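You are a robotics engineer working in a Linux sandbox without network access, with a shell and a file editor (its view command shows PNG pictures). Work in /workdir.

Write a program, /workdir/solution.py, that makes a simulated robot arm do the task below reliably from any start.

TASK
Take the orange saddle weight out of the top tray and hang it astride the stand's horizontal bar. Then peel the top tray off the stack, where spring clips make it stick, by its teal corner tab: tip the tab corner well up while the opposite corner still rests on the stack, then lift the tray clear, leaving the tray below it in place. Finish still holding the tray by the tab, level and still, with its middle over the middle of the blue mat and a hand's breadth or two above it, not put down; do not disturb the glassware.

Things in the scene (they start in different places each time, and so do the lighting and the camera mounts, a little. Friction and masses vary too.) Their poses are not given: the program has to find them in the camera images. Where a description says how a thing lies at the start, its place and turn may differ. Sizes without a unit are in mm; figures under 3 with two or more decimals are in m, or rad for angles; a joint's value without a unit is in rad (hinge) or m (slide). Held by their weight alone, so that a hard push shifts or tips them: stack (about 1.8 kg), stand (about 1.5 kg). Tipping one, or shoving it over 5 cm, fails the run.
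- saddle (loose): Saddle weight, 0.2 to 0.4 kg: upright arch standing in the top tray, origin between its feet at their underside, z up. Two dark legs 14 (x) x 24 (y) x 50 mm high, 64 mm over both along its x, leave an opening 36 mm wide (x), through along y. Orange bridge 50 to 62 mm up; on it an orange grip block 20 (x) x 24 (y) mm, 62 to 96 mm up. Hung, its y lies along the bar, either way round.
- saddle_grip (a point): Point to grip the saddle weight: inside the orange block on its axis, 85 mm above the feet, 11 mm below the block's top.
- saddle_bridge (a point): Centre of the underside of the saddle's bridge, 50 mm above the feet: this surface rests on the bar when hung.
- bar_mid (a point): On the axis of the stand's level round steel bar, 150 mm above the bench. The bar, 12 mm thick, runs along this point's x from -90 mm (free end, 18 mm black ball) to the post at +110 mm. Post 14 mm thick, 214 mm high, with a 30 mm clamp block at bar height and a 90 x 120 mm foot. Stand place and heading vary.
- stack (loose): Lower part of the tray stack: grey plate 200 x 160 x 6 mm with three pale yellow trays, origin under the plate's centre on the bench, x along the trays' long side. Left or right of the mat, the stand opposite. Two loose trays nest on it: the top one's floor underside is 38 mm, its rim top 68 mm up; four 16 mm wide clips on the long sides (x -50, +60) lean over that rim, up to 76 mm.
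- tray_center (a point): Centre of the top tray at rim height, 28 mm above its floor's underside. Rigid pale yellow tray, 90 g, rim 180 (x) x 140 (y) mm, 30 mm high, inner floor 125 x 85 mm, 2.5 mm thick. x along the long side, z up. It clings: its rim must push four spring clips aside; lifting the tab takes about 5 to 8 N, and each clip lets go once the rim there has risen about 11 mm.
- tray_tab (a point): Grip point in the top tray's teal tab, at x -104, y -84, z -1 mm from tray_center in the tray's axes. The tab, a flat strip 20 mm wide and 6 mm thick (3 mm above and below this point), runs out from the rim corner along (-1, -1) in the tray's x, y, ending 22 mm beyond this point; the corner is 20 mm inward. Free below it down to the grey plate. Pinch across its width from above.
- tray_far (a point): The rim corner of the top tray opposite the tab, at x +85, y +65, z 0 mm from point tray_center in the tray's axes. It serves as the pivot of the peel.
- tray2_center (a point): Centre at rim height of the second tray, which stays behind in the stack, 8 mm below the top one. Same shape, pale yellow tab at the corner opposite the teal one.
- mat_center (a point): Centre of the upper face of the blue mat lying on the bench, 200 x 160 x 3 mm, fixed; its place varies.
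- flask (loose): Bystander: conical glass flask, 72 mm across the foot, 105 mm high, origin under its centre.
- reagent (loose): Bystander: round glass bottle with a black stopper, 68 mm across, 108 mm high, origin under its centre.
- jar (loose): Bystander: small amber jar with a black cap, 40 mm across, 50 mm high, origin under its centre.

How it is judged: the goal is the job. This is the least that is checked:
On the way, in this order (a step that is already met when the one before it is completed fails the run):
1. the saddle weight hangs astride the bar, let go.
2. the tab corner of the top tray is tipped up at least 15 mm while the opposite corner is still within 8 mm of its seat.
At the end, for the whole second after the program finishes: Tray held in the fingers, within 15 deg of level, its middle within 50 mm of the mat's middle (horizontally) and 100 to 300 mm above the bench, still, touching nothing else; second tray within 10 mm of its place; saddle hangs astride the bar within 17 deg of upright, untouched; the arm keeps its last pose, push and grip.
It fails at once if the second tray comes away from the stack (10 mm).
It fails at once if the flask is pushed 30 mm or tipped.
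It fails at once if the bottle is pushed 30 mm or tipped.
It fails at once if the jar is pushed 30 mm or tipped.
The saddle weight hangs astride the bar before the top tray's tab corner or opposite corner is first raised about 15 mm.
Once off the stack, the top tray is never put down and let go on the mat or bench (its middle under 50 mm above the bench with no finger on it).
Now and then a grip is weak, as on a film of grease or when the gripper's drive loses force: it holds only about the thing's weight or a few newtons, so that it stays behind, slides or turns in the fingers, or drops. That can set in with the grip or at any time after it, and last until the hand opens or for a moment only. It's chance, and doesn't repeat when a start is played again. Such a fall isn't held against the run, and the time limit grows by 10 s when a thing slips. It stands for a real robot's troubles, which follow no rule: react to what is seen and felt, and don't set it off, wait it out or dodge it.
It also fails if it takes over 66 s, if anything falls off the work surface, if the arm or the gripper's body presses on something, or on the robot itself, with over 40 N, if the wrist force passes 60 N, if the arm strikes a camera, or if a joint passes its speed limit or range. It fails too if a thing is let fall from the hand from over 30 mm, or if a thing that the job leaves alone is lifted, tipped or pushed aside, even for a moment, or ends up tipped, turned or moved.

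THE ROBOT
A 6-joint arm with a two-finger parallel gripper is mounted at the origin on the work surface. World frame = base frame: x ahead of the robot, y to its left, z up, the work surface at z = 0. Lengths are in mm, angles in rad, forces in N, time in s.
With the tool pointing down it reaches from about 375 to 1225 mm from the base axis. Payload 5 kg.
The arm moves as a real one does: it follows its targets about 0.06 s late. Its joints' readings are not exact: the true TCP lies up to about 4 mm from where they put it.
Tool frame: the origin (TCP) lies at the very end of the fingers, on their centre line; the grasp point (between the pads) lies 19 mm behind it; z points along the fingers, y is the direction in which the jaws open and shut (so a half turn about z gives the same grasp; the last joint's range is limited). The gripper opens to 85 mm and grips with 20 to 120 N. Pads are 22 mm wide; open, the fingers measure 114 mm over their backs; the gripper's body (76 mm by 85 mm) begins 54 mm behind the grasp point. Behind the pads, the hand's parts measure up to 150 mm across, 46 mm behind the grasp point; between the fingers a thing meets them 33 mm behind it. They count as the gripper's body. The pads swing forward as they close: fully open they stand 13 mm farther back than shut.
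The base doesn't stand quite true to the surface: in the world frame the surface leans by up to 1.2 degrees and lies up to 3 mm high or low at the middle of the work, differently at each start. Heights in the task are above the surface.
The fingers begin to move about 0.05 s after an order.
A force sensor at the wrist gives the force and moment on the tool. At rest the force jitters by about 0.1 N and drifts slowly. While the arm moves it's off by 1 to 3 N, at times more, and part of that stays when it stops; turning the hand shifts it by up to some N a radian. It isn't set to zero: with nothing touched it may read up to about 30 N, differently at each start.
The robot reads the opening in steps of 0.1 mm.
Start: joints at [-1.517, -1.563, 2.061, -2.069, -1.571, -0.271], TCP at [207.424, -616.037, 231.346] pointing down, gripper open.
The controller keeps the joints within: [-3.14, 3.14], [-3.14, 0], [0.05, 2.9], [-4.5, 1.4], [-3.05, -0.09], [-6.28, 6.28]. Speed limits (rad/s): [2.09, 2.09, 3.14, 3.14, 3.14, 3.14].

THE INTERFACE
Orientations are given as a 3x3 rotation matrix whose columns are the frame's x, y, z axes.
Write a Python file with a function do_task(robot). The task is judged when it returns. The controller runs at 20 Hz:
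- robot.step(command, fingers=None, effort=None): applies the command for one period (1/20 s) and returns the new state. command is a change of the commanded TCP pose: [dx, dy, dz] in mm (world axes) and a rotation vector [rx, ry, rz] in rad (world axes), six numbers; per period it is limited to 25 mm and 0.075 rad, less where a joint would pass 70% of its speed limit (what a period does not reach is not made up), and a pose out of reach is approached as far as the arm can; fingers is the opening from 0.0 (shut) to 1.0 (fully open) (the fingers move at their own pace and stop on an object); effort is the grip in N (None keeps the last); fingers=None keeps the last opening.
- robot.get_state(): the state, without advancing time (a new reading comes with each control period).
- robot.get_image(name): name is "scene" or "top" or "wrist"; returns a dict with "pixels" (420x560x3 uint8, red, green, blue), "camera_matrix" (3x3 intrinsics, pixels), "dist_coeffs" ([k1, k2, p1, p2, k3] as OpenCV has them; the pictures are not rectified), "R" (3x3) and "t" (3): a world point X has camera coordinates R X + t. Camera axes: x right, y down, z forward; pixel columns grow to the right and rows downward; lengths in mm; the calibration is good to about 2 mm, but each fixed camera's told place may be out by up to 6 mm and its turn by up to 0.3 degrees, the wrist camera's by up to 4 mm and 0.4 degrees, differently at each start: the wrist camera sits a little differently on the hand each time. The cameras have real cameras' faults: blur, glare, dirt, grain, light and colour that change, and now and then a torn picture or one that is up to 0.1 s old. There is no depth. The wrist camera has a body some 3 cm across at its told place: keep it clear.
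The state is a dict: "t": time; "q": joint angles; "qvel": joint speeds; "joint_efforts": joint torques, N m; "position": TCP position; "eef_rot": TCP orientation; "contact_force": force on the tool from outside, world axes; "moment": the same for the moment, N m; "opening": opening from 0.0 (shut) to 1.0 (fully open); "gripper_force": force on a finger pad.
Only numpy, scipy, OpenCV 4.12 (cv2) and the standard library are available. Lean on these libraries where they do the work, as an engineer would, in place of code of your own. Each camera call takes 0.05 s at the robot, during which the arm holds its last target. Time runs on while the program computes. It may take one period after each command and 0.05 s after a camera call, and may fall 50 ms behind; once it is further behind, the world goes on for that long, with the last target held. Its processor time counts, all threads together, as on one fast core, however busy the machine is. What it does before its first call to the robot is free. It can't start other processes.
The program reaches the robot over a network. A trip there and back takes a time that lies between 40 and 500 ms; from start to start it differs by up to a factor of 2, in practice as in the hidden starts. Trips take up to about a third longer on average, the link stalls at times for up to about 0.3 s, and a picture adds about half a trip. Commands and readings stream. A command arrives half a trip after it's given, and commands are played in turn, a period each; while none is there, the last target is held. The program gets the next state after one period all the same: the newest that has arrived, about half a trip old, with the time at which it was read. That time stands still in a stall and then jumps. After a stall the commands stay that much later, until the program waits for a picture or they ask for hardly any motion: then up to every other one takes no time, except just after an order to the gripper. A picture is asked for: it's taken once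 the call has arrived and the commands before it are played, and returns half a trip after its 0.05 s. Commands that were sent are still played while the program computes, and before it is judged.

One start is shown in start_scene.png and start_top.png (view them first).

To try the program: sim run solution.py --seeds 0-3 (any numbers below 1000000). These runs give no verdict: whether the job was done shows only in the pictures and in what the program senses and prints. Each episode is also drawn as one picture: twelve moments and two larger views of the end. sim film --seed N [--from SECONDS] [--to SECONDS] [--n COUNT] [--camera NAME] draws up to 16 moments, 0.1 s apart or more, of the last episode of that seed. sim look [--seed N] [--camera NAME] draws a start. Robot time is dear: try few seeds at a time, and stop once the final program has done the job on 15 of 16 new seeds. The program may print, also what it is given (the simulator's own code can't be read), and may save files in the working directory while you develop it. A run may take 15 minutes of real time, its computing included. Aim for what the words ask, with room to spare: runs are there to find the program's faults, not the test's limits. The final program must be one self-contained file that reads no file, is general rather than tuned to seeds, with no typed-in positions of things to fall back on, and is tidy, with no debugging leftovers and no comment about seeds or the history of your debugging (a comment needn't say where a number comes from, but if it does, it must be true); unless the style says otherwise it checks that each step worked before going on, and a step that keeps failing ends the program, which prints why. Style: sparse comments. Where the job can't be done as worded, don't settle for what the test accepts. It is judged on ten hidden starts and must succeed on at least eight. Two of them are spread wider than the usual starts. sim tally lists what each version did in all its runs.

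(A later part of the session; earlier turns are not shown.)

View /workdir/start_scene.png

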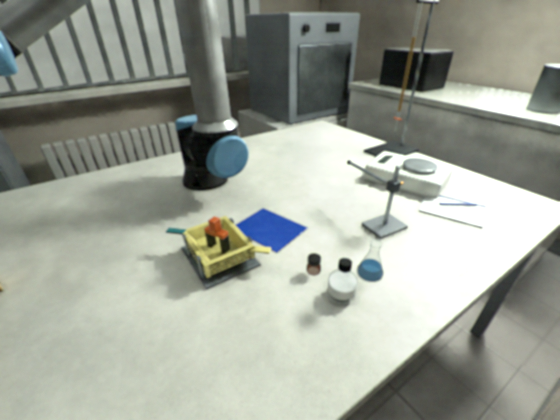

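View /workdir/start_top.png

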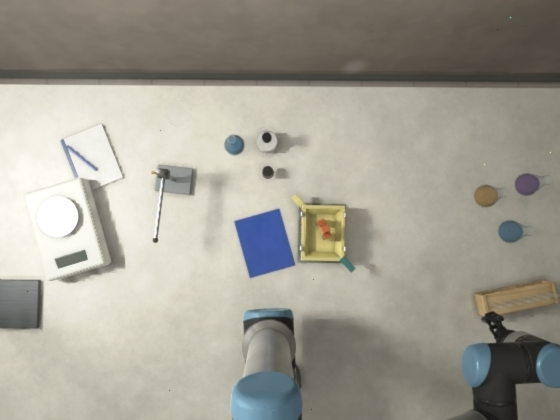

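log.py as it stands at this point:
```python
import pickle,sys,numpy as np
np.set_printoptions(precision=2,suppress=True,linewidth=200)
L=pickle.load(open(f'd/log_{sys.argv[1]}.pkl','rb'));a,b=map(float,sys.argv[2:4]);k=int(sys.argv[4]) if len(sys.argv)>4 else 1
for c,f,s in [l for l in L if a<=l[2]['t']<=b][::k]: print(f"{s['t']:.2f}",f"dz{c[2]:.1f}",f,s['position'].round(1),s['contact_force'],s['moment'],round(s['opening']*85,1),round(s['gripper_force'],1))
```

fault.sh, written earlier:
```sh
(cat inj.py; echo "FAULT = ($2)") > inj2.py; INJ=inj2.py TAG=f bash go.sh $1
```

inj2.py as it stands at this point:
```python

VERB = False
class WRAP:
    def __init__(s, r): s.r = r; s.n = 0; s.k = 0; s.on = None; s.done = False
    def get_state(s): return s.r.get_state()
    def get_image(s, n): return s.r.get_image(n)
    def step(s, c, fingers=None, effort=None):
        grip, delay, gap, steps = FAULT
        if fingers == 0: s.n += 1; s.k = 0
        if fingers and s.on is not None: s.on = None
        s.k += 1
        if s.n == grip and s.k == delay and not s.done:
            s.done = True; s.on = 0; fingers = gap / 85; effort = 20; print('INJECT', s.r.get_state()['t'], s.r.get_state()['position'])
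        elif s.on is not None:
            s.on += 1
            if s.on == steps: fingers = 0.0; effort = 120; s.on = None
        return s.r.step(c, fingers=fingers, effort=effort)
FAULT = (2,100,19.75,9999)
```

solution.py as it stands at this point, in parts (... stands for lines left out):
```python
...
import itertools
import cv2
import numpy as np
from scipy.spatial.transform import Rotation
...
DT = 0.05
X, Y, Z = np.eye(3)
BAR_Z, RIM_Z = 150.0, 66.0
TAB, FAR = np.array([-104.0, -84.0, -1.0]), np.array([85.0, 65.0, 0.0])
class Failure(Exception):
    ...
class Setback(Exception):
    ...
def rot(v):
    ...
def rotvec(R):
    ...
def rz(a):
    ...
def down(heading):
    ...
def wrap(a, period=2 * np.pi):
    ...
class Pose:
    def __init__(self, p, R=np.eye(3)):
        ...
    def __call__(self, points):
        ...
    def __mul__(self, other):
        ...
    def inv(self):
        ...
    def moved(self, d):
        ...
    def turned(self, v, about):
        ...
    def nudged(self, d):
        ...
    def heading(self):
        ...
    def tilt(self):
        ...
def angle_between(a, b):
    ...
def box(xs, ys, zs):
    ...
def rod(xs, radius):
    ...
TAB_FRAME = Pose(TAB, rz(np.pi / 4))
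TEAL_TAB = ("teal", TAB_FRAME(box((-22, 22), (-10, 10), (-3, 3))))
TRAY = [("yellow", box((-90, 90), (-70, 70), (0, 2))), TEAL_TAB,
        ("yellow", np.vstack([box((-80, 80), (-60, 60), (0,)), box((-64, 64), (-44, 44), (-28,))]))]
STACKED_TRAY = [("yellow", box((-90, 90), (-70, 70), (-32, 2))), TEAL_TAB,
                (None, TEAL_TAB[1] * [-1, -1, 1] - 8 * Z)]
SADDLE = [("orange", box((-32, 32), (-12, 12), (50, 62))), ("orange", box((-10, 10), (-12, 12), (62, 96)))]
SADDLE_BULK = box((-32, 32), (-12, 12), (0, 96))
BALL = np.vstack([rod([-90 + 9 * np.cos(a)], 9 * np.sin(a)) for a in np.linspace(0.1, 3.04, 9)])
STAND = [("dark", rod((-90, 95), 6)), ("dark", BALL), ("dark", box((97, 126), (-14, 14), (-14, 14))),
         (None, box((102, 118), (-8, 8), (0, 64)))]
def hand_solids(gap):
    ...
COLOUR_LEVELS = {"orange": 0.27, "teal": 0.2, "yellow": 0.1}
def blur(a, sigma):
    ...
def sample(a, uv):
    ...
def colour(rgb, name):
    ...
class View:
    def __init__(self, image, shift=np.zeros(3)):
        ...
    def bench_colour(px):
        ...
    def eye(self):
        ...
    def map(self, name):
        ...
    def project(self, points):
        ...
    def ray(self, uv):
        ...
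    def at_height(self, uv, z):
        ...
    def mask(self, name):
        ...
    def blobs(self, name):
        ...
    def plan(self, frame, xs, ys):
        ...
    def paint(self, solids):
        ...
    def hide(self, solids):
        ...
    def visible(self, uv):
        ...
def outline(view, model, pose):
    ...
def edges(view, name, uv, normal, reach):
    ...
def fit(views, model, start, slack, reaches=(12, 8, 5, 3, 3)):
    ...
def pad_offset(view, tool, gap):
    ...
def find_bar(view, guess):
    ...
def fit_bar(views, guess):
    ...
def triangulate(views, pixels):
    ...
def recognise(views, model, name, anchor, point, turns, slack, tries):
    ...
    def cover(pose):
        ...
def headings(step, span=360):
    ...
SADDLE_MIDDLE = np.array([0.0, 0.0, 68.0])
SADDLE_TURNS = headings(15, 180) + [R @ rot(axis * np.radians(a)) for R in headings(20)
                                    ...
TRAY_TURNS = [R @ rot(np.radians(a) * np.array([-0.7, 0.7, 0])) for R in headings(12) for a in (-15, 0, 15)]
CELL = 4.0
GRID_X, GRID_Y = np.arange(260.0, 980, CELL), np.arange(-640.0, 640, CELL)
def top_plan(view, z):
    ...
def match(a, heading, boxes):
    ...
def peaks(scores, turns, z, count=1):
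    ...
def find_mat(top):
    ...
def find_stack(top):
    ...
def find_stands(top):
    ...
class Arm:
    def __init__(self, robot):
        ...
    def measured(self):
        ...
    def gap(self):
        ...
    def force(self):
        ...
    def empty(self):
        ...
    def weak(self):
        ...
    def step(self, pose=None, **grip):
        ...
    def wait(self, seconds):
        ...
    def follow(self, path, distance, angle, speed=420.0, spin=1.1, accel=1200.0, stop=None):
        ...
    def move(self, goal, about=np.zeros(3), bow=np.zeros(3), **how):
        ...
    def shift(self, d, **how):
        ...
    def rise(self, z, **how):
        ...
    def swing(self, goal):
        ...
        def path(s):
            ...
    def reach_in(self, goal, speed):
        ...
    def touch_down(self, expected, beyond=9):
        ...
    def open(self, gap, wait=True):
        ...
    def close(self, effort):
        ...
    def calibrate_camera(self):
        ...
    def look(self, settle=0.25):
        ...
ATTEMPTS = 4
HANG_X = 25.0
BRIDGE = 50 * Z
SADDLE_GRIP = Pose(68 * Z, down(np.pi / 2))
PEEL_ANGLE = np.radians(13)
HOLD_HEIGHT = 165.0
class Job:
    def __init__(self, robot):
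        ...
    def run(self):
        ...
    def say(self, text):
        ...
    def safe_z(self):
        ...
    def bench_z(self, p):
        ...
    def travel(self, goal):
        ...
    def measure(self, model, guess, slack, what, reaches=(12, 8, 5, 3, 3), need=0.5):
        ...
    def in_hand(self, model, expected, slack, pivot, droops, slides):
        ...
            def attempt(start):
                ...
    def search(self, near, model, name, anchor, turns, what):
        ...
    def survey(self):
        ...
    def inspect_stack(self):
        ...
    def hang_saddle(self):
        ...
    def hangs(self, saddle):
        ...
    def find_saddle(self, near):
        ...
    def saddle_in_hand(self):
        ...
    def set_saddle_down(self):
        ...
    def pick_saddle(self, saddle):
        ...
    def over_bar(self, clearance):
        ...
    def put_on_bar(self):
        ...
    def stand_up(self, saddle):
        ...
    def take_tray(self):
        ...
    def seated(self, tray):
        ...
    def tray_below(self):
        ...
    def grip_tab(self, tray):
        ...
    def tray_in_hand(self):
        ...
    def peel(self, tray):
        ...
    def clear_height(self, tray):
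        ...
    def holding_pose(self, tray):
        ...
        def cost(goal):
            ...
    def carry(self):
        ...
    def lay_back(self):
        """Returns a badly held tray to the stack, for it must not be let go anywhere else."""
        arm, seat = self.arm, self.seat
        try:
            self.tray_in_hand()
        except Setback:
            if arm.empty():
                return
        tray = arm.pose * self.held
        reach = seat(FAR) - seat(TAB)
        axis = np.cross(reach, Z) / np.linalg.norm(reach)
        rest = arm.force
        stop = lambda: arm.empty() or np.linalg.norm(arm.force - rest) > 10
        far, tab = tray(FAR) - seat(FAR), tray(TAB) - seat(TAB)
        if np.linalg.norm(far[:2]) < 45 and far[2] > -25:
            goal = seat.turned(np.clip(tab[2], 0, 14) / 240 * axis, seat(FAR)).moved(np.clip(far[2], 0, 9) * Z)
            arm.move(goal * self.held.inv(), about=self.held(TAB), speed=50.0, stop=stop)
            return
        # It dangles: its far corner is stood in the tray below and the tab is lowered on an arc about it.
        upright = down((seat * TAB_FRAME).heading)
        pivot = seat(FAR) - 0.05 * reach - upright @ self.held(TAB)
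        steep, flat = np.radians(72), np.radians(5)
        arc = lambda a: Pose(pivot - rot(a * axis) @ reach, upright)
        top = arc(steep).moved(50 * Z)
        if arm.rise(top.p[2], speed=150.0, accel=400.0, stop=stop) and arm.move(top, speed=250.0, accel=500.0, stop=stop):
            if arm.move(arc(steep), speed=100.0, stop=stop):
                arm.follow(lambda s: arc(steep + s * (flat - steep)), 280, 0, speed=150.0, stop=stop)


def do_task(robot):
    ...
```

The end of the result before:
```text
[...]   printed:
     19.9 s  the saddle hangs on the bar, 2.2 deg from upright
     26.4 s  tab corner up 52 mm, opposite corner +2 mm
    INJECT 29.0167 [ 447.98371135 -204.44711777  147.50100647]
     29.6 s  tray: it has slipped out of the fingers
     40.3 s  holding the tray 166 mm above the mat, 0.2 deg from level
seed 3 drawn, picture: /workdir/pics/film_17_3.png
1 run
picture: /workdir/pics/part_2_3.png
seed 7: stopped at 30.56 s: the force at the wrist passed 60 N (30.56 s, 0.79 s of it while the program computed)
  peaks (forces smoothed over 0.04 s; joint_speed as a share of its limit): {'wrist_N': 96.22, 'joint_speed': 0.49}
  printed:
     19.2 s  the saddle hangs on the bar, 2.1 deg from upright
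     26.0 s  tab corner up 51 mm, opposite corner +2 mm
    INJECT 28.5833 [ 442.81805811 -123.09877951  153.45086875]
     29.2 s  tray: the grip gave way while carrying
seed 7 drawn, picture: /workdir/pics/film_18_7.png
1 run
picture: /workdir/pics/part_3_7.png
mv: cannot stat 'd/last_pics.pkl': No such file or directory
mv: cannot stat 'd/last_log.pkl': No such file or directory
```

```bash
cd /workdir; sim film --seed 7 --from 28.4 --to 30.56 --n 16; sim film --seed 3 --from 28.8 --to 30.4 --n 12
```

View /workdir/pics/part_4_7.png

View /workdir/pics/part_2_3.png

```text
picture: /workdir/pics/part_4_7.png
picture: /workdir/pics/part_5_3.png
```

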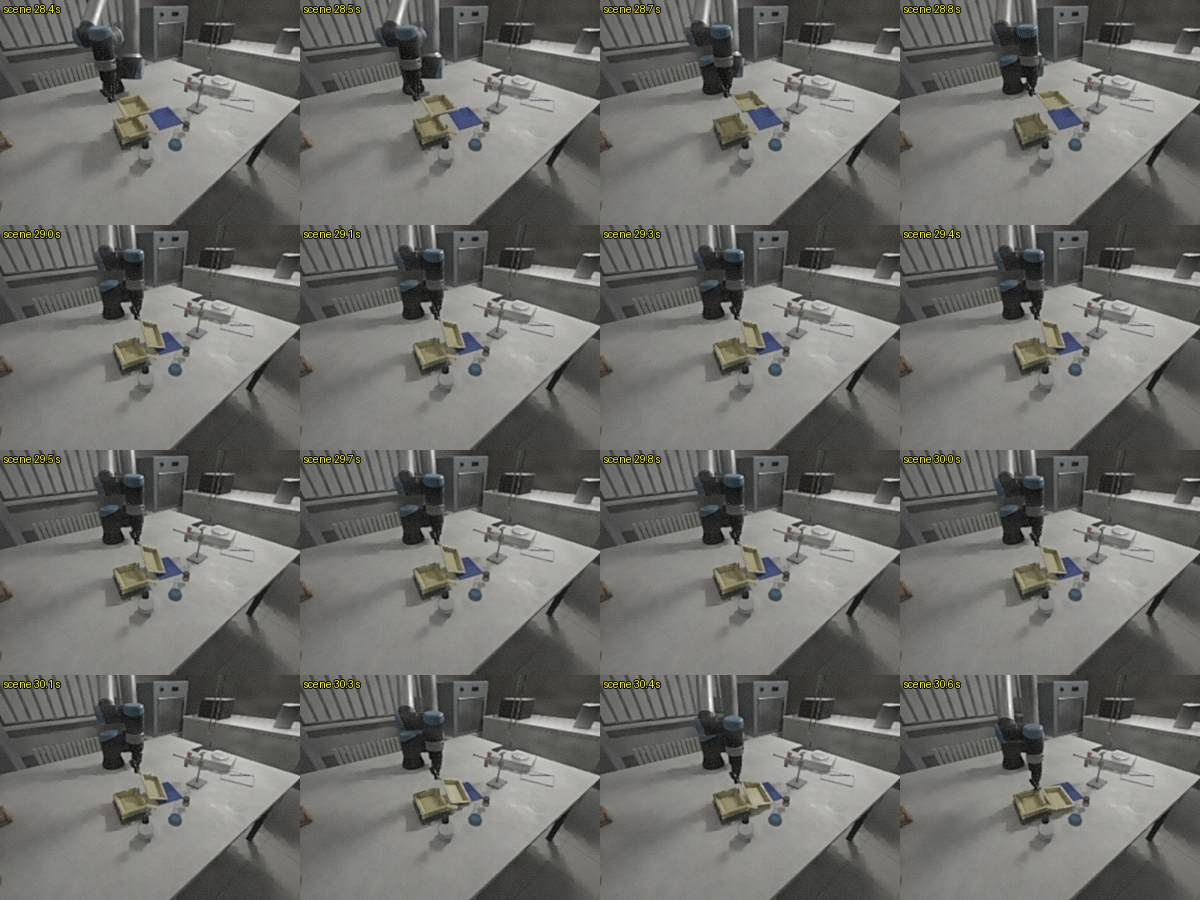

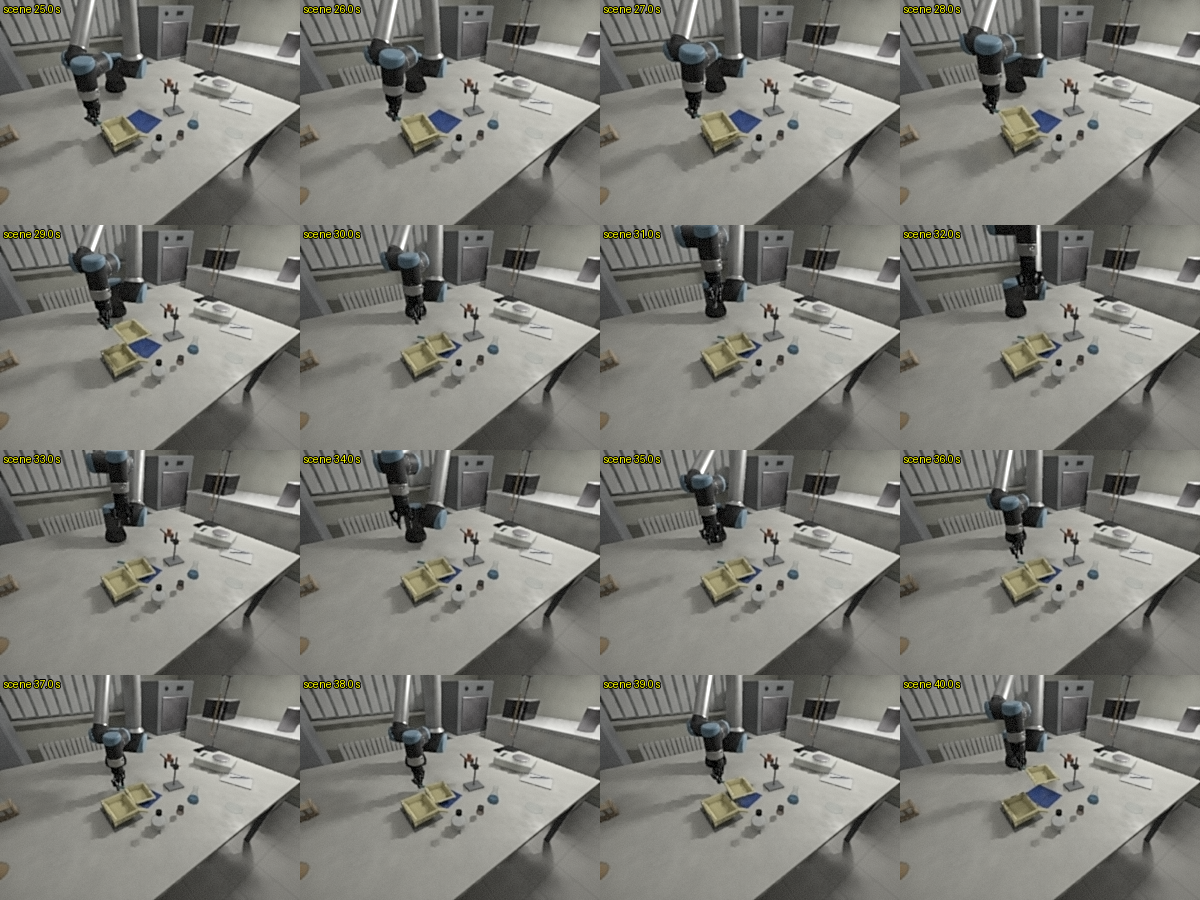

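```bash
cd /workdir; sed -i 's/axis = np.cross(reach, Z)/axis = np.cross(Z, reach)/' task.py; bash fault.sh 7 "2,100,19.75,9999";sim film --seed 7 --from 28.5 --to 42 --n 16;  bash fault.sh 5 "2,100,19.75,5"; sim film --seed 5 --from 28.5 --to 38 --n 12
```

```text
seed 7: ran (45.49 s, 0.78 s of it while the program computed)
  peaks (forces smoothed over 0.04 s; joint_speed as a share of its limit): {'wrist_N': 6.0, 'joint_speed': 0.49}
  printed:
     19.2 s  the saddle hangs on the bar, 2.1 deg from upright
     26.0 s  tab corner up 51 mm, opposite corner +2 mm
    INJECT 28.575 [ 442.80665575 -123.08293929  153.1113709 ]
     29.2 s  tray: the grip gave way while carrying
     40.5 s  tab corner up 50 mm, opposite corner +2 mm
     44.2 s  holding the tray 164 mm above the mat, 0.4 deg from level
seed 7 drawn, picture: /workdir/pics/film_19_7.png
1 run
picture: /workdir/pics/part_6_7.png
seed 5: ran (35.68 s, 0.78 s of it while the program computed)
  peaks (forces smoothed over 0.04 s; joint_speed as a share of its limit): {'wrist_N': 10.51, 'joint_speed': 0.64}
  printed:
     20.7 s  the saddle hangs on the bar, 1.4 deg from upright
     28.3 s  tab corner up 52 mm, opposite corner +3 mm
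    INJECT 30.9167 [ 374.20530179 -365.82470016  151.45449205]
     31.6 s  the tray has drooped 33 deg; levelling it
     34.3 s  holding the tray 165 mm above the mat, 1.3 deg from level
seed 5 drawn, picture: /workdir/pics/film_20_5.png
1 run
picture: /workdir/pics/part_7_5.png
```

View /workdir/pics/part_6_7.png

View /workdir/pics/film_20_5.png

```bash
cd /workdir; python3 log.py 5f 15.5 20 2; cat task.py | sed -n '/^class Job/,$p'
```

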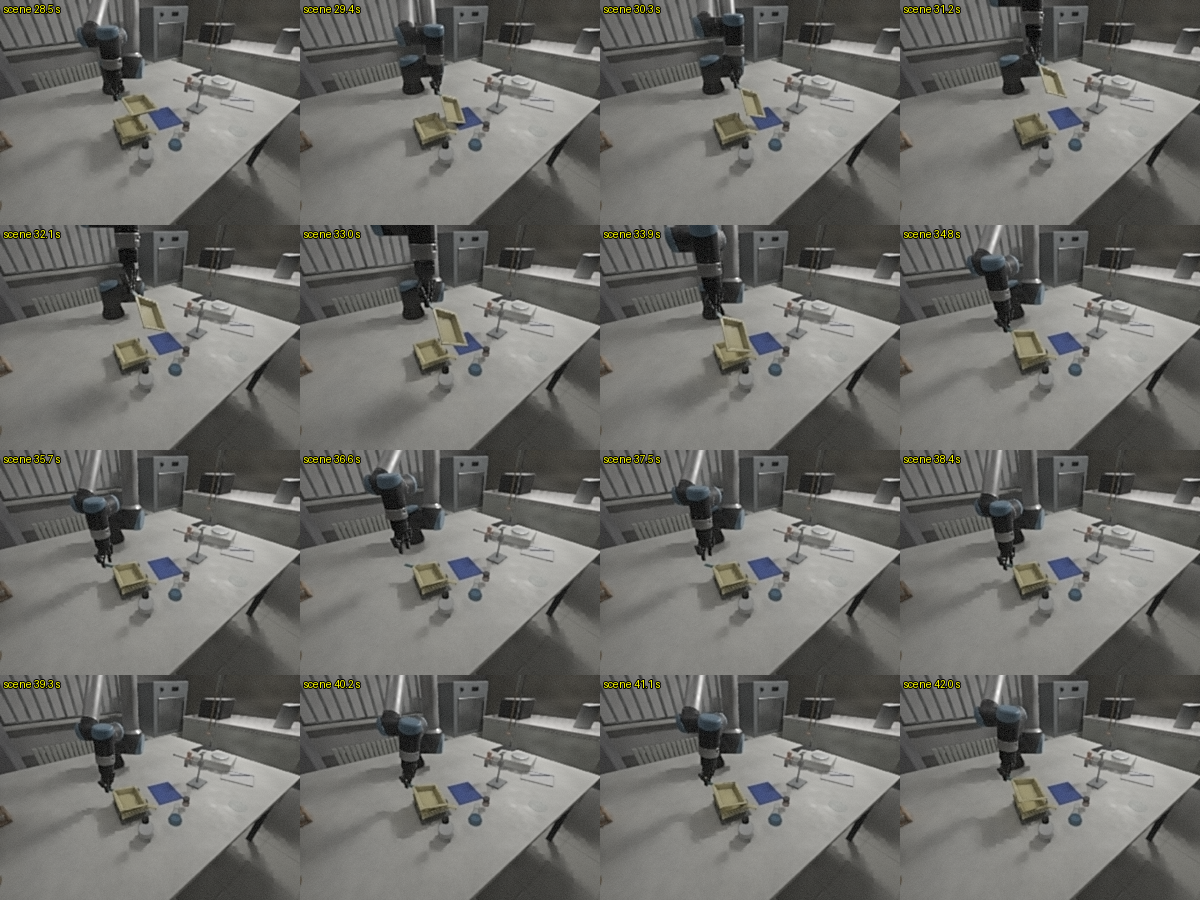

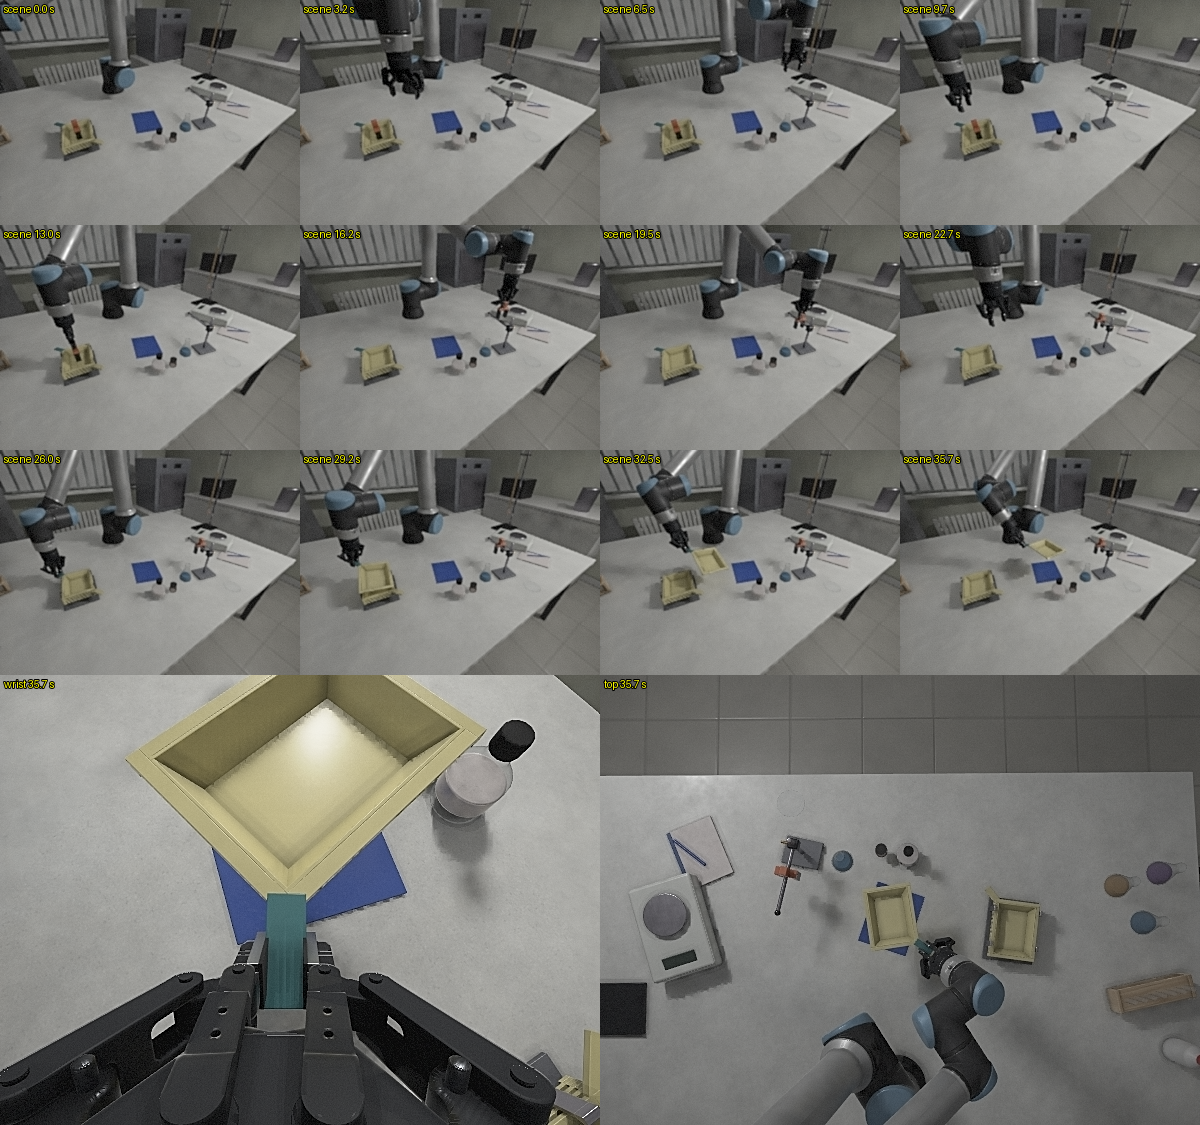

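```text
15.51 dz0.0 None [604.7 250.6 254.3] [ -0.87 -15.18  -7.24] [-1.18  0.22  0.22] 18.3 97.9
15.61 dz0.0 None [627.4 281.  254.8] [  2.63 -10.52  -5.63] [-0.43 -0.45  0.18] 18.3 97.9
15.71 dz0.0 None [642.6 300.8 254.5] [  3.96 -10.75  -6.37] [-0.43 -0.48  0.15] 18.3 97.9
15.81 dz0.0 None [648.7 308.6 254.5] [  3.02 -11.86  -5.04] [-0.6  -0.36  0.14] 19.0 54.9
16.09 dz-3.4 None [648.9 308.9 254.5] [  1.44 -13.26  -4.64] [-0.9  -0.1   0.15] 19.1 49.2
16.19 dz-6.7 None [649.2 308.9 251.8] [  1.46 -13.54  -3.87] [-0.9  -0.09  0.14] 19.1 49.2
16.29 dz-6.7 None [649.5 308.8 241.3] [  2.3  -13.42  -4.66] [-0.89 -0.12  0.15] 19.1 49.2
16.39 dz-6.7 None [649.5 308.6 227.5] [  1.95 -13.44  -5.05] [-0.89 -0.13  0.14] 19.1 49.2
16.49 dz-5.6 None [649.8 308.4 213.9] [  1.78 -12.95  -4.63] [-0.89 -0.13  0.13] 19.1 49.2
16.59 dz-1.1 None [650.  308.3 201.1] [  2.08 -12.91  -6.91] [-0.87 -0.18  0.14] 19.1 49.2
16.69 dz0.0 None [649.8 308.1 194.1] [  1.6  -13.17  -6.18] [-0.88 -0.13  0.14] 19.1 49.2
16.79 dz0.0 None [650.1 308.2 193.7] [  1.61 -13.39  -4.48] [-0.89 -0.13  0.15] 19.1 49.2
17.05 dz0.0 None [650.2 308.2 194. ] [  1.45 -13.36  -4.8 ] [-0.87 -0.1   0.14] 19.1 49.2
17.15 dz0.0 None [650.4 308.  193.9] [  1.84 -13.59  -4.83] [-0.88 -0.13  0.15] 19.1 49.2
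17.25 dz-0.8 None [650.4 308.  193.9] [  1.44 -13.46  -4.27] [-0.89 -0.1   0.14] 19.1 49.2
17.35 dz-0.8 None [650.5 308.  192.8] [  1.53 -13.41  -4.85] [-0.89 -0.14  0.14] 19.1 49.2
17.45 dz-0.8 None [650.4 308.  191.2] [  1.49 -13.33  -4.9 ] [-0.88 -0.12  0.14] 19.1 49.2
17.55 dz-0.8 None [650.4 308.  189.6] [  1.46 -13.48  -4.62] [-0.89 -0.14  0.14] 19.1 49.2
17.65 dz-0.2 None [650.4 308.  188. ] [  1.17 -13.39  -5.16] [-0.89 -0.13  0.14] 19.1 49.2
17.75 dz-0.2 None [650.4 308.  186.6] [  1.81 -13.25  -5.78] [-0.89 -0.12  0.14] 19.1 49.2
17.85 dz-0.2 None [650.4 308.  186.2] [  1.55 -13.5   -4.9 ] [-0.9  -0.13  0.13] 19.1 49.2
17.95 dz-0.2 None [650.4 308.  185.8] [  1.83 -13.52  -5.02] [-0.88 -0.14  0.13] 19.1 49.2
18.05 dz-0.2 None [650.4 308.  185.4] [  1.94 -13.13  -4.83] [-0.9  -0.13  0.13] 19.1 49.2
18.15 dz-0.2 None [650.4 308.  185.1] [  1.51 -13.53  -4.96] [-0.9  -0.12  0.13] 19.1 49.2
18.25 dz-0.2 None [650.4 308.  184.6] [  1.64 -13.43  -5.18] [-0.89 -0.12  0.15] 19.1 49.2
18.35 dz-0.2 None [650.4 308.  184.2] [  1.72 -13.22  -4.81] [-0.9  -0.13  0.13] 19.1 49.2
18.45 dz-0.2 None [650.4 308.  183.8] [  1.59 -13.39  -4.91] [-0.9  -0.14  0.14] 19.1 49.2
18.55 dz-0.2 None [650.4 308.  183.5] [  1.85 -13.19  -5.14] [-0.89 -0.13  0.15] 19.1 49.2
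18.65 dz-0.2 None [650.4 308.  183.1] [  1.63 -13.42  -4.87] [-0.89 -0.12  0.15] 19.1 49.2
18.75 dz-0.2 None [650.4 308.  182.6] [  1.65 -13.41  -5.13] [-0.89 -0.12  0.14] 19.1 49.2
18.85 dz-0.2 None [650.4 308.  182.2] [  1.61 -13.26  -4.94] [-0.89 -0.12  0.14] 19.1 49.2
18.95 dz-0.2 None [650.4 308.  181.8] [  1.59 -13.17  -4.96] [-0.88 -0.13  0.14] 19.1 49.2
19.05 dz-0.2 None [650.4 308.  181.4] [  1.55 -13.32  -5.05] [-0.89 -0.12  0.14] 19.1 49.2
19.15 dz-0.2 None [650.4 308.  181.1] [  1.29 -13.38  -3.52] [-0.92 -0.05  0.14] 19.1 49.4
19.25 dz0.0 None [650.6 308.  180.9] [  1.06 -14.1   -0.13] [-1.12  0.06  0.14] 19.1 49.5
19.35 dz0.0 None [650.8 308.  180.8] [  1.15 -14.23   1.15] [-1.19  0.09  0.14] 19.1 49.2
19.45 dz0.0 0.5882352941176471 [650.8 308.  180.8] [  1.03 -14.13   0.84] [-1.2   0.06  0.14] 19.1 49.2
19.55 dz0.0 None [650.6 308.  180.9] [  1.59 -13.47  -2.48] [-0.91 -0.09  0.14] 21.6 0.0
19.65 dz0.0 None [650.6 308.1 180.9] [  1.6  -13.36  -2.23] [-0.9  -0.13  0.14] 36.0 0.0
19.75 dz0.0 None [650.6 308.1 180.9] [  1.87 -13.41  -2.06] [-0.89 -0.13  0.13] 49.5 0.0
19.85 dz4.4 None [650.6 308.1 180.9] [  1.78 -13.35  -2.39] [-0.9  -0.15  0.14] 50.0 0.0
19.95 dz9.7 None [650.3 308.  183.7] [  1.89 -13.77  -4.16] [-0.91 -0.15  0.13] 50.0 0.0
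class Job:
    def __init__(self, robot):
        self.robot = robot
        self.arm = Arm(robot)
        self.mat = self.bar = None
        self.seat = None  # the top tray as it lies on the stack
        self.held = None  # the gripped thing, in the tool frame
        self.rest = None  # where the gripped saddle can be set down

    def run(self):
        self.survey()
        self.hang_saddle()
        self.take_tray()

    def say(self, text):
        print(f"{self.arm.state['t']:5.1f} s  {text}")

    @property
    def safe_z(self):
        return (self.bar.p[2] if self.bar else BAR_Z) + 100

    def bench_z(self, p):
        d = (self.bar.p - self.seat.p)[:2]
        f = np.clip((p - self.seat.p)[:2] @ d / (d @ d), 0, 1)
        return (1 - f) * (self.seat.p[2] - RIM_Z) + f * (self.bar.p[2] - BAR_Z)

    def travel(self, goal):
        """Takes the empty hand to a pose, passing above the stand."""
        if np.linalg.norm((goal.p - self.arm.pose.p)[:2]) > 120:
            self.arm.rise(self.safe_z)
            self.arm.swing(goal.moved(max(self.safe_z - goal.p[2], 0) * Z))
        self.arm.move(goal)

    def measure(self, model, guess, slack, what, reaches=(12, 8, 5, 3, 3), need=0.5):
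        for settle in (0.25, 0.1, 0.1):
            pose, share = fit([self.arm.look(settle)], model, guess, slack, reaches)
            if share >= need:
                return pose
        raise Setback(f"{what} is not seen where it should be")

    def in_hand(self, model, expected, slack, pivot, droops, slides):
        """The held thing's pose in the tool frame, also if it has turned or slid in the fingers."""
        centred = [(n, s - pivot) for n, s in model]
        for settle in (0.2, 0.1, 0.1):
            view = self.arm.look(settle)
            if self.arm.empty():
                raise Setback("it has slipped out of the fingers")

            def attempt(start):
                pose, share = fit([view], centred, view.tool * start * Pose(pivot), slack)
                return view.tool.inv() * pose * Pose(-pivot), share

            held, share = attempt(expected)
            if share < 0.75:
                starts = [expected.turned(-np.radians(a) * Y, expected(pivot)).moved(d * Z)
                          for a in droops for d in slides]
                other = max(map(attempt, starts), key=lambda f: f[1])
                if other[1] > share + 0.1:
                    held, share = other
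            if share > 0.45:
                return held, view
        raise Setback("the thing in the fingers cannot be made out")

    def search(self, near, model, name, anchor, turns, what):
        """Finds a thing that has fallen, in whatever way it lies."""
        arm = self.arm
        for dx in (-40, -170, 90):
            spot = np.r_[near[:2] + [dx, 0], self.safe_z + 60]
            spot[:2] *= max(1, 400 / np.hypot(*spot[:2]))
            arm.rise(self.safe_z)
            arm.swing(Pose(spot, down(0)))
            wide = arm.look()
            for blob in wide.blobs(name)[:2]:
                point, views, pixels = wide.at_height(blob, 50), [wide], [blob]
                for side in (50, -50):
                    spot = np.r_[point[:2] + [-40, side], self.safe_z]
                    spot[:2] *= max(1, 380 / np.hypot(*spot[:2]))
                    arm.move(Pose(spot, down(0)))
                    view = arm.look()
                    sight = view.project(np.array([wide.at_height(blob, z) for z in range(0, 200, 10)]))
                    matches = [uv for uv in view.blobs(name) if np.linalg.norm(sight - uv, axis=1).min() < 25]
                    if not matches:
                        break
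                    views.append(view)
                    pixels.append(matches[0])
                    point = triangulate(views, pixels)
                else:
                    point = triangulate(views[1:], pixels[1:])
                    pose, share = recognise(views[1:], model, name, anchor, point, turns, [8] * 3 + [0.3] * 3, 8)
                    if share > (0.65 if model is SADDLE else 0.4):
                        return pose
        raise Failure(f"{what} cannot be found")

    # ------------------------------------------------------------ finding things

    def survey(self):
        for _ in range(ATTEMPTS):
            top = View(self.robot.get_image("top"))
            (self.mat, blue), (self.seat, yellow) = find_mat(top), find_stack(top)
            if blue > 0.1 and yellow > 0.03:
                break
        else:
            raise Failure("the mat and the stack are not both in the top picture")
        self.arm.rise(self.safe_z + 30)
        for guess in find_stands(top):
            for _ in range(2):
                self.arm.swing(Pose(guess([-20, 45, 140]), down(guess.heading)))
                first = self.arm.look()
                guess = find_bar(first, guess)
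                self.arm.move(Pose(guess([-20, -45, 140]), down(guess.heading)))
                bar, share = fit_bar([first, self.arm.look()], guess)
                if share > 0.45 and abs(bar.p[2] - BAR_Z) < 20:
                    self.bar = bar
                    return
        raise Failure("the stand's bar cannot be found")

    def inspect_stack(self):
        for turn in (45, 20, 70):
            self.travel(Pose(self.seat([-20, -20, 135]), down(self.seat.heading + np.radians(turn))))
            view = self.arm.look()
            seats = [self.seat, self.seat * Pose([0, 0, 0], rz(np.pi))]
            fits = [fit([view], STACKED_TRAY, s, [20, 20, 6, 0.012, 0.012, 0.2], (25, 15, 8, 5, 3, 3)) for s in seats]
            teal = [sample(view.map("teal"), view.project(s(TAB))[None, None]).item() for s, _ in fits]
            seat, share = fits[int(teal[1] > max(teal[0], COLOUR_LEVELS["teal"]))]
            if share < 0.55:
                continue
            self.seat = seat
            for blob in view.blobs("orange"):
                point = view.at_height(blob, seat.p[2] - 25.5 + SADDLE_MIDDLE[2])
                if np.linalg.norm((point - seat.p)[:2]) < 90:
                    saddle, share = recognise([view], SADDLE, "orange", SADDLE_MIDDLE, point, headings(12, 180),
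                                              [10, 10, 1.5, 0.012, 0.012, 0.3], 2)
                    if share > 0.6:
                        return saddle
        raise Failure("the top tray with the saddle in it cannot be made out")

    # ------------------------------------------------------------ the saddle

    def hang_saddle(self):
        saddle, near = self.inspect_stack(), None
        for _ in range(ATTEMPTS):
            try:
                saddle = saddle or self.find_saddle(near)
                if not self.hangs(saddle):
                    if saddle.tilt > 25:
                        saddle = self.stand_up(saddle)
                    self.pick_saddle(saddle)
                    saddle = self.put_on_bar()
                if self.hangs(saddle):
                    self.say(f"the saddle hangs on the bar, {saddle.tilt:.1f} deg from upright")
                    return
                self.say("the saddle hangs badly")
            except Setback as trouble:
                self.say(f"saddle: {trouble}")
                near = self.arm.pose.p
                saddle = self.set_saddle_down()
        raise Failure("the saddle could not be hung on the bar")

    def hangs(self, saddle):
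        x, y, z = self.bar.inv()(saddle(BRIDGE))
        return -75 < x < 85 and abs(y) < 12 and abs(z - 6) < 9 and saddle.tilt < 10

    def find_saddle(self, near):
        return self.search(near, SADDLE, "orange", SADDLE_MIDDLE, SADDLE_TURNS, "the saddle")

    def saddle_in_hand(self):
        self.held, view = self.in_hand(SADDLE, self.held, [2, 4, 6, 0.1, 0.02, 0.02], 80 * Z, (-30, 0, 30), (0, 10, 20))
        return view

    def set_saddle_down(self):
        """Frees the hand, lowering the saddle to its resting place first. Returns its pose if it is seen there."""
        arm, rest = self.arm, self.rest
        if rest and 10 < arm.gap < 30:
            doubt = 0
            try:
                self.saddle_in_hand()
            except Setback:
                doubt = 20
            goal = rest * self.held.inv()
            if np.linalg.norm((goal.p - arm.pose.p)[:2]) > 50:
                arm.rise(self.safe_z, speed=150.0, stop=arm.empty)
                arm.move(goal.moved((arm.pose.p[2] - goal.p[2]) * Z), stop=arm.empty)
            height = min(8 + doubt, arm.pose.p[2] - goal.p[2])
            if height > 1 and not arm.empty():
                arm.move(goal.moved(height * Z), speed=200.0, stop=arm.empty)
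                arm.touch_down(height - doubt, 4 + doubt)
        arm.open(50)
        self.rest = None
        if not rest or rest.tilt > 10 or np.linalg.norm((rest.p - arm.pose.p)[:2]) > 40:
            return None
        arm.move(arm.pose * Pose(-50 * Z))
        try:
            return self.measure(SADDLE, rest, [10, 10, 1.5, 0.02, 0.02, 0.3], "the saddle", (20, 12, 8, 5, 3, 3), 0.8)
        except Setback:
            return None

    def pick_saddle(self, saddle):
        arm = self.arm
        if (saddle * SADDLE_GRIP).R[:, 0] @ rz(arm.pose.heading / 2)[:, 0] < 0:
            saddle = saddle * Pose([0, 0, 0], rz(np.pi))
        arm.open(50, wait=False)
        self.travel(saddle * SADDLE_GRIP * Pose(-52 * Z))
        saddle = self.measure(SADDLE, saddle, [5, 5, 1, 0.01, 0.01, 0.1], "the saddle")
        arm.reach_in(saddle * SADDLE_GRIP, 60.0)
        self.rest, self.held = saddle, SADDLE_GRIP.inv()
        if not (arm.close(100.0) and arm.move(arm.pose * Pose(-20 * Z), speed=100.0, stop=arm.weak)):
            raise Setback("the grip is weak")
        self.saddle_in_hand()
        if arm.weak() or np.linalg.norm((SADDLE_GRIP * self.held)(BRIDGE) - BRIDGE) > 6:
            raise Setback("it slides in the fingers")

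    def over_bar(self, clearance):
        R = down(self.bar.heading)
        if angle_between(self.held, SADDLE_GRIP.inv()) > 6:
            R = rz(self.bar.heading - np.pi / 2) @ self.held.R.T
        return Pose(self.bar([HANG_X, 0, 6 + clearance]) - R @ self.held(BRIDGE), R)

    def put_on_bar(self):
        arm = self.arm
        above = self.over_bar(72)
        if not arm.rise(above.p[2], stop=arm.weak):
            raise Setback("the grip is weak")
        # The glassware stands beyond the mat, so the way bends towards the base.
        middle = (arm.pose.p + above.p) / 2
        bend = np.clip(middle[0] - max(self.mat.p[0] - 50, 430), 0, 0.25 * np.linalg.norm(above.p - arm.pose.p))
        if not arm.move(above, bow=-bend * X, stop=arm.empty):
            raise Setback("it has dropped")
        for _ in range(2):
            view = self.saddle_in_hand()
            view.hide([(view.tool * self.held)(SADDLE_BULK)])
            bar, share = fit([view], STAND, self.bar, [1, 5, 0.3, 1e-3, 0.003, 0.01], (5, 3, 3))
            if share > 0.4:
                self.bar = bar
            if not arm.move(self.over_bar(11), speed=150.0, stop=arm.empty):
                raise Setback("it has dropped")
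        if not arm.touch_down(11) and not arm.weak():
            raise Setback("the bar is not felt under it")
        saddle, self.rest = arm.pose * self.held, None
        arm.open(50)
        arm.shift(65 * Z, speed=200.0)
        return self.measure(SADDLE, saddle, [5, 5, 3, 0.05, 0.2, 0.1], "the hung saddle", need=0.6)

    def stand_up(self, saddle):
        """Grips a fallen saddle aslant and sets it upright in the top tray."""
        arm = self.arm
        if saddle.tilt > 120:
            raise Failure("the saddle lies upside down")
        below = -saddle.R[2]
        flat = abs(below[0]) < abs(below[1])
        jaw, side = (X, Y * np.sign(below[1])) if flat else (Y, X * np.sign(below[0]))
        slant = max(np.arctan2(below @ side, -below[2]) - np.radians(38), 0)
        along = np.sin(slant) * side - np.cos(slant) * Z
        tip = 68 * Z + np.sin(slant) * (8 * Z + 2 * side if flat else 12 * side - 4 * Z)
        grip = min((Pose(tip, np.c_[np.cross(y, along), y, along]) for y in (jaw, -jaw)),
                   key=lambda g: angle_between(saddle * g, Pose([0, 0, 0], down(0))))
        arm.open(50, wait=False)
        back = saddle * grip * Pose(-55 * Z)
        arm.rise(self.safe_z)
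        arm.move(back.moved((self.safe_z - back.p[2]) * Z))
        arm.move(back)
        saddle = self.measure(SADDLE, saddle, [2, 2, 2, 0.03, 0.03, 0.03], "the fallen saddle")
        arm.reach_in(saddle * grip, 20.0)
        self.rest, self.held = saddle, grip.inv()
        if not (arm.close(120.0) and arm.shift(25 * Z, speed=80.0, stop=arm.weak)):
            raise Setback("the grip is weak")
        outward = self.seat.p * [1, 1, 0] / np.hypot(*self.seat.p[:2])
        spots = [Pose(self.seat(-25.5 * Z), R) for R in headings(15)]
        self.rest = min((s for s in spots if (s * grip).R[:, 2] @ outward < 0.15),
                        key=lambda s: angle_between(s * grip, arm.pose))
        goal = self.rest * grip
        if not (arm.rise(self.safe_z, stop=arm.empty)
                and arm.move(goal.moved((self.safe_z - goal.p[2]) * Z), stop=arm.empty)):
            raise Setback("it has dropped")
        saddle = self.set_saddle_down()
        if not saddle:
            raise Setback("it does not stand in the tray")
        return saddle

    # ------------------------------------------------------------ the tray

    def take_tray(self):
        tray, near = self.seat, None
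        for _ in range(ATTEMPTS):
            try:
                tray = tray or self.search(near, TRAY, "teal", TAB, TRAY_TURNS, "the tray")
                self.peel(self.grip_tab(tray))
                self.carry()
                return
            except Setback as trouble:
                self.say(f"tray: {trouble}")
                if 10 < self.arm.gap < 30:
                    self.lay_back()
                near = self.arm.pose(100 * X)
                self.arm.open(50)
                tray = self.tray_below()
        raise Failure("the tray could not be brought over the mat")

    def seated(self, tray):
        return np.linalg.norm(tray.p - self.seat.p) < 4 and angle_between(tray, self.seat) < 2.5

    def tray_below(self):
        """The tray's pose if it is still on the stack under the hand."""
        tab = self.seat * TAB_FRAME
        if np.linalg.norm((self.arm.pose.p - tab.p)[:2]) > 60:
            return None
        self.arm.move(tab * Pose(100 * Z, down(0)))
        try:
            return self.measure(TRAY, self.seat, [8, 8, 8, 0.08, 0.08, 0.08], "the tray", (20, 12, 8, 5, 3, 3), 0.6)
        except Setback:
            return None

    def grip_tab(self, tray):
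        arm = self.arm
        if tray.tilt > 40:
            raise Failure("the tray lies too steeply to be gripped")
        arm.open(50, wait=False)
        self.travel(tray * TAB_FRAME * Pose(45 * Z, down(0)))
        if self.seated(tray):
            tray = self.measure(STACKED_TRAY, tray, [5, 5, 1, 0.005, 0.005, 0.05], "the tab")
        else:
            tray = self.measure(TRAY, tray, [5, 5, 2, 0.02, 0.02, 0.05], "the tab", need=0.4)
        tab = tray * TAB_FRAME
        headroom = tab.p[2] - self.bench_z(tab.p)
        arm.reach_in(tab * Pose(-np.clip(headroom - 11, 5, 17) * Z, down(0)), 60.0 if headroom > 45 else 20.0)
        self.held = arm.pose.inv() * tray
        if not arm.close(120.0):
            raise Setback("the grip is weak")
        return tray

    def tray_in_hand(self):
        """Measures the tray in the fingers; returns by how much it has turned (deg) and slid (mm) there."""
        before = self.held
        self.held, _ = self.in_hand(TRAY, before, [2, 2, 4, 0.1, 0.1, 0.03], TAB, range(0, 91, 10), (0, 9))
        return angle_between(before, self.held), np.linalg.norm(before(TAB) - self.held(TAB))

    def peel(self, tray):
        arm = self.arm
        start = arm.pose
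        strained = lambda rest=arm.force: arm.weak() or np.linalg.norm(arm.force - rest) > 25
        if np.linalg.norm(tray(FAR) - self.seat(FAR)) < 8:
            pivot = tray(FAR)
            angle = PEEL_ANGLE - np.radians(tray.tilt if tray.tilt > 2.5 else 0)
            turn = -max(angle, 0.02) * start.R[:, 1]
            if not arm.follow(lambda s: start.turned(s * turn, pivot), 240 * abs(angle), abs(angle),
                              speed=35.0, stop=strained):
                raise Setback("the grip gave way while tipping")
            turned, slid = self.tray_in_hand()
            tipped = arm.pose * self.held
            rise = tipped(TAB)[2] - self.seat(TAB)[2]
            if turned > 7 or slid > 6 or rise < 25:
                raise Setback("the tab slid in the fingers while tipping")
            self.say(f"tab corner up {rise:.0f} mm, opposite corner {tipped(FAR)[2] - pivot[2]:+.0f} mm")
        if not (arm.shift(18 * Z, speed=35.0, stop=strained) and arm.shift(27 * Z, speed=120.0, stop=strained)):
            raise Setback("the grip gave way while lifting")
        turned, slid = self.tray_in_hand()
        if turned > 7 or slid > 6 or arm.weak():
            raise Setback("it turned in the fingers while lifting")

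    def clear_height(self, tray):
        """The least height at which a level tray at this place, and the hand, stay well clear of the stand."""
        tops = np.array([[x, 0, 9] for x in range(-100, 100, 14)] + [[HANG_X, y, 53] for y in (-32, 0, 32)]
                        + [[110, 0, 64], [110, 45, 15]], float)
        local = Pose(tray.p, rz(tray.heading)).inv()(self.bar(tops))[:, :2]
        under_tray = np.linalg.norm(np.maximum(abs(local) - [90, 70], 0), axis=1) < 25
        under_hand = np.linalg.norm(local - TAB[:2], axis=1) < 95
        heights = self.bar.p[2] + tops[under_tray | under_hand, 2] + 28 + 20
        return max([self.bench_z(self.mat.p) + HOLD_HEIGHT, *heights])

    def holding_pose(self, tray):
        """Level over the mat, turned so as to stay within reach and clear of the stand."""
        def cost(goal):
            tool = goal * self.held.inv()
            cramped = max(390 - min(np.hypot(*tool.p[:2]), np.hypot(*tool(-280 * Z)[:2])), 0)
            return goal.p[2] + 25 * abs(wrap(goal.heading - tray.heading)) + 5 * cramped

        goals = [Pose(self.mat.p * [1, 1, 0], rz(tray.heading + a)) for a in np.radians(range(-100, 101, 10))]
        return min((g.moved(self.clear_height(g) * Z) for g in goals), key=cost)

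    def carry(self):
        arm = self.arm
        for _ in range(ATTEMPTS):
            tray = arm.pose * self.held
            goal = self.holding_pose(tray)
            turn = wrap(goal.heading - tray.heading)
            z = max(self.clear_height(Pose(tray.p + s * (goal.p - tray.p), rz(tray.heading + s * turn)))
                    for s in np.linspace(0, 1, 10))
            level = Pose([*tray.p[:2], z], goal.R if tray.tilt > 20 else rz(tray.heading))
            for pose in (level, Pose([*goal.p[:2], z], goal.R), goal):
                if not arm.move(pose * self.held.inv(), about=self.held.p, speed=330.0, spin=0.8, accel=900.0,
                                stop=arm.weak):
                    break
            self.tray_in_hand()
            tray = arm.pose * self.held
            if arm.weak():
                raise Setback("the grip gave way while carrying")
            if tray.tilt < 6 and np.linalg.norm(tray.p - goal.p) < 15:
                self.say(f"holding the tray {tray.p[2] - self.bench_z(tray.p):.0f} mm above the mat, "
                         f"{tray.tilt:.1f} deg from level")
                return
            if self.held.R[2, 2] > -np.cos(np.radians(60)):
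                break
            self.say(f"the tray has drooped {tray.tilt:.0f} deg; levelling it")
        raise Setback("it keeps turning in the fingers")

    def lay_back(self):
        """Returns a badly held tray to the stack, for it must not be let go anywhere else."""
        arm, seat = self.arm, self.seat
        try:
            self.tray_in_hand()
        except Setback:
            if arm.empty():
                return
        tray = arm.pose * self.held
        reach = seat(FAR) - seat(TAB)
        axis = np.cross(Z, reach) / np.linalg.norm(reach)
        rest = arm.force
        stop = lambda: arm.empty() or np.linalg.norm(arm.force - rest) > 10
        far, tab = tray(FAR) - seat(FAR), tray(TAB) - seat(TAB)
        if np.linalg.norm(far[:2]) < 45 and far[2] > -25:
            goal = seat.turned(np.clip(tab[2], 0, 14) / 240 * axis, seat(FAR)).moved(np.clip(far[2], 0, 9) * Z)
            arm.move(goal * self.held.inv(), about=self.held(TAB), speed=50.0, stop=stop)
            return
        # It dangles: its far corner is stood in the tray below and the tab is lowered on an arc about it.
        upright = down((seat * TAB_FRAME).heading)
        pivot = seat(FAR) - 0.05 * reach - upright @ self.held(TAB)
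        steep, flat = np.radians(72), np.radians(5)
        arc = lambda a: Pose(pivot - rot(a * axis) @ reach, upright)
        top = arc(steep).moved(50 * Z)
        if arm.rise(top.p[2], speed=150.0, accel=400.0, stop=stop) and arm.move(top, speed=250.0, accel=500.0, stop=stop):
            if arm.move(arc(steep), speed=100.0, stop=stop):
                arm.follow(lambda s: arc(steep + s * (flat - steep)), 280, 0, speed=150.0, stop=stop)


def do_task(robot):
    try:
        Job(robot).run()
    except Failure as reason:
        print(f"Stopped: {reason}.")
```

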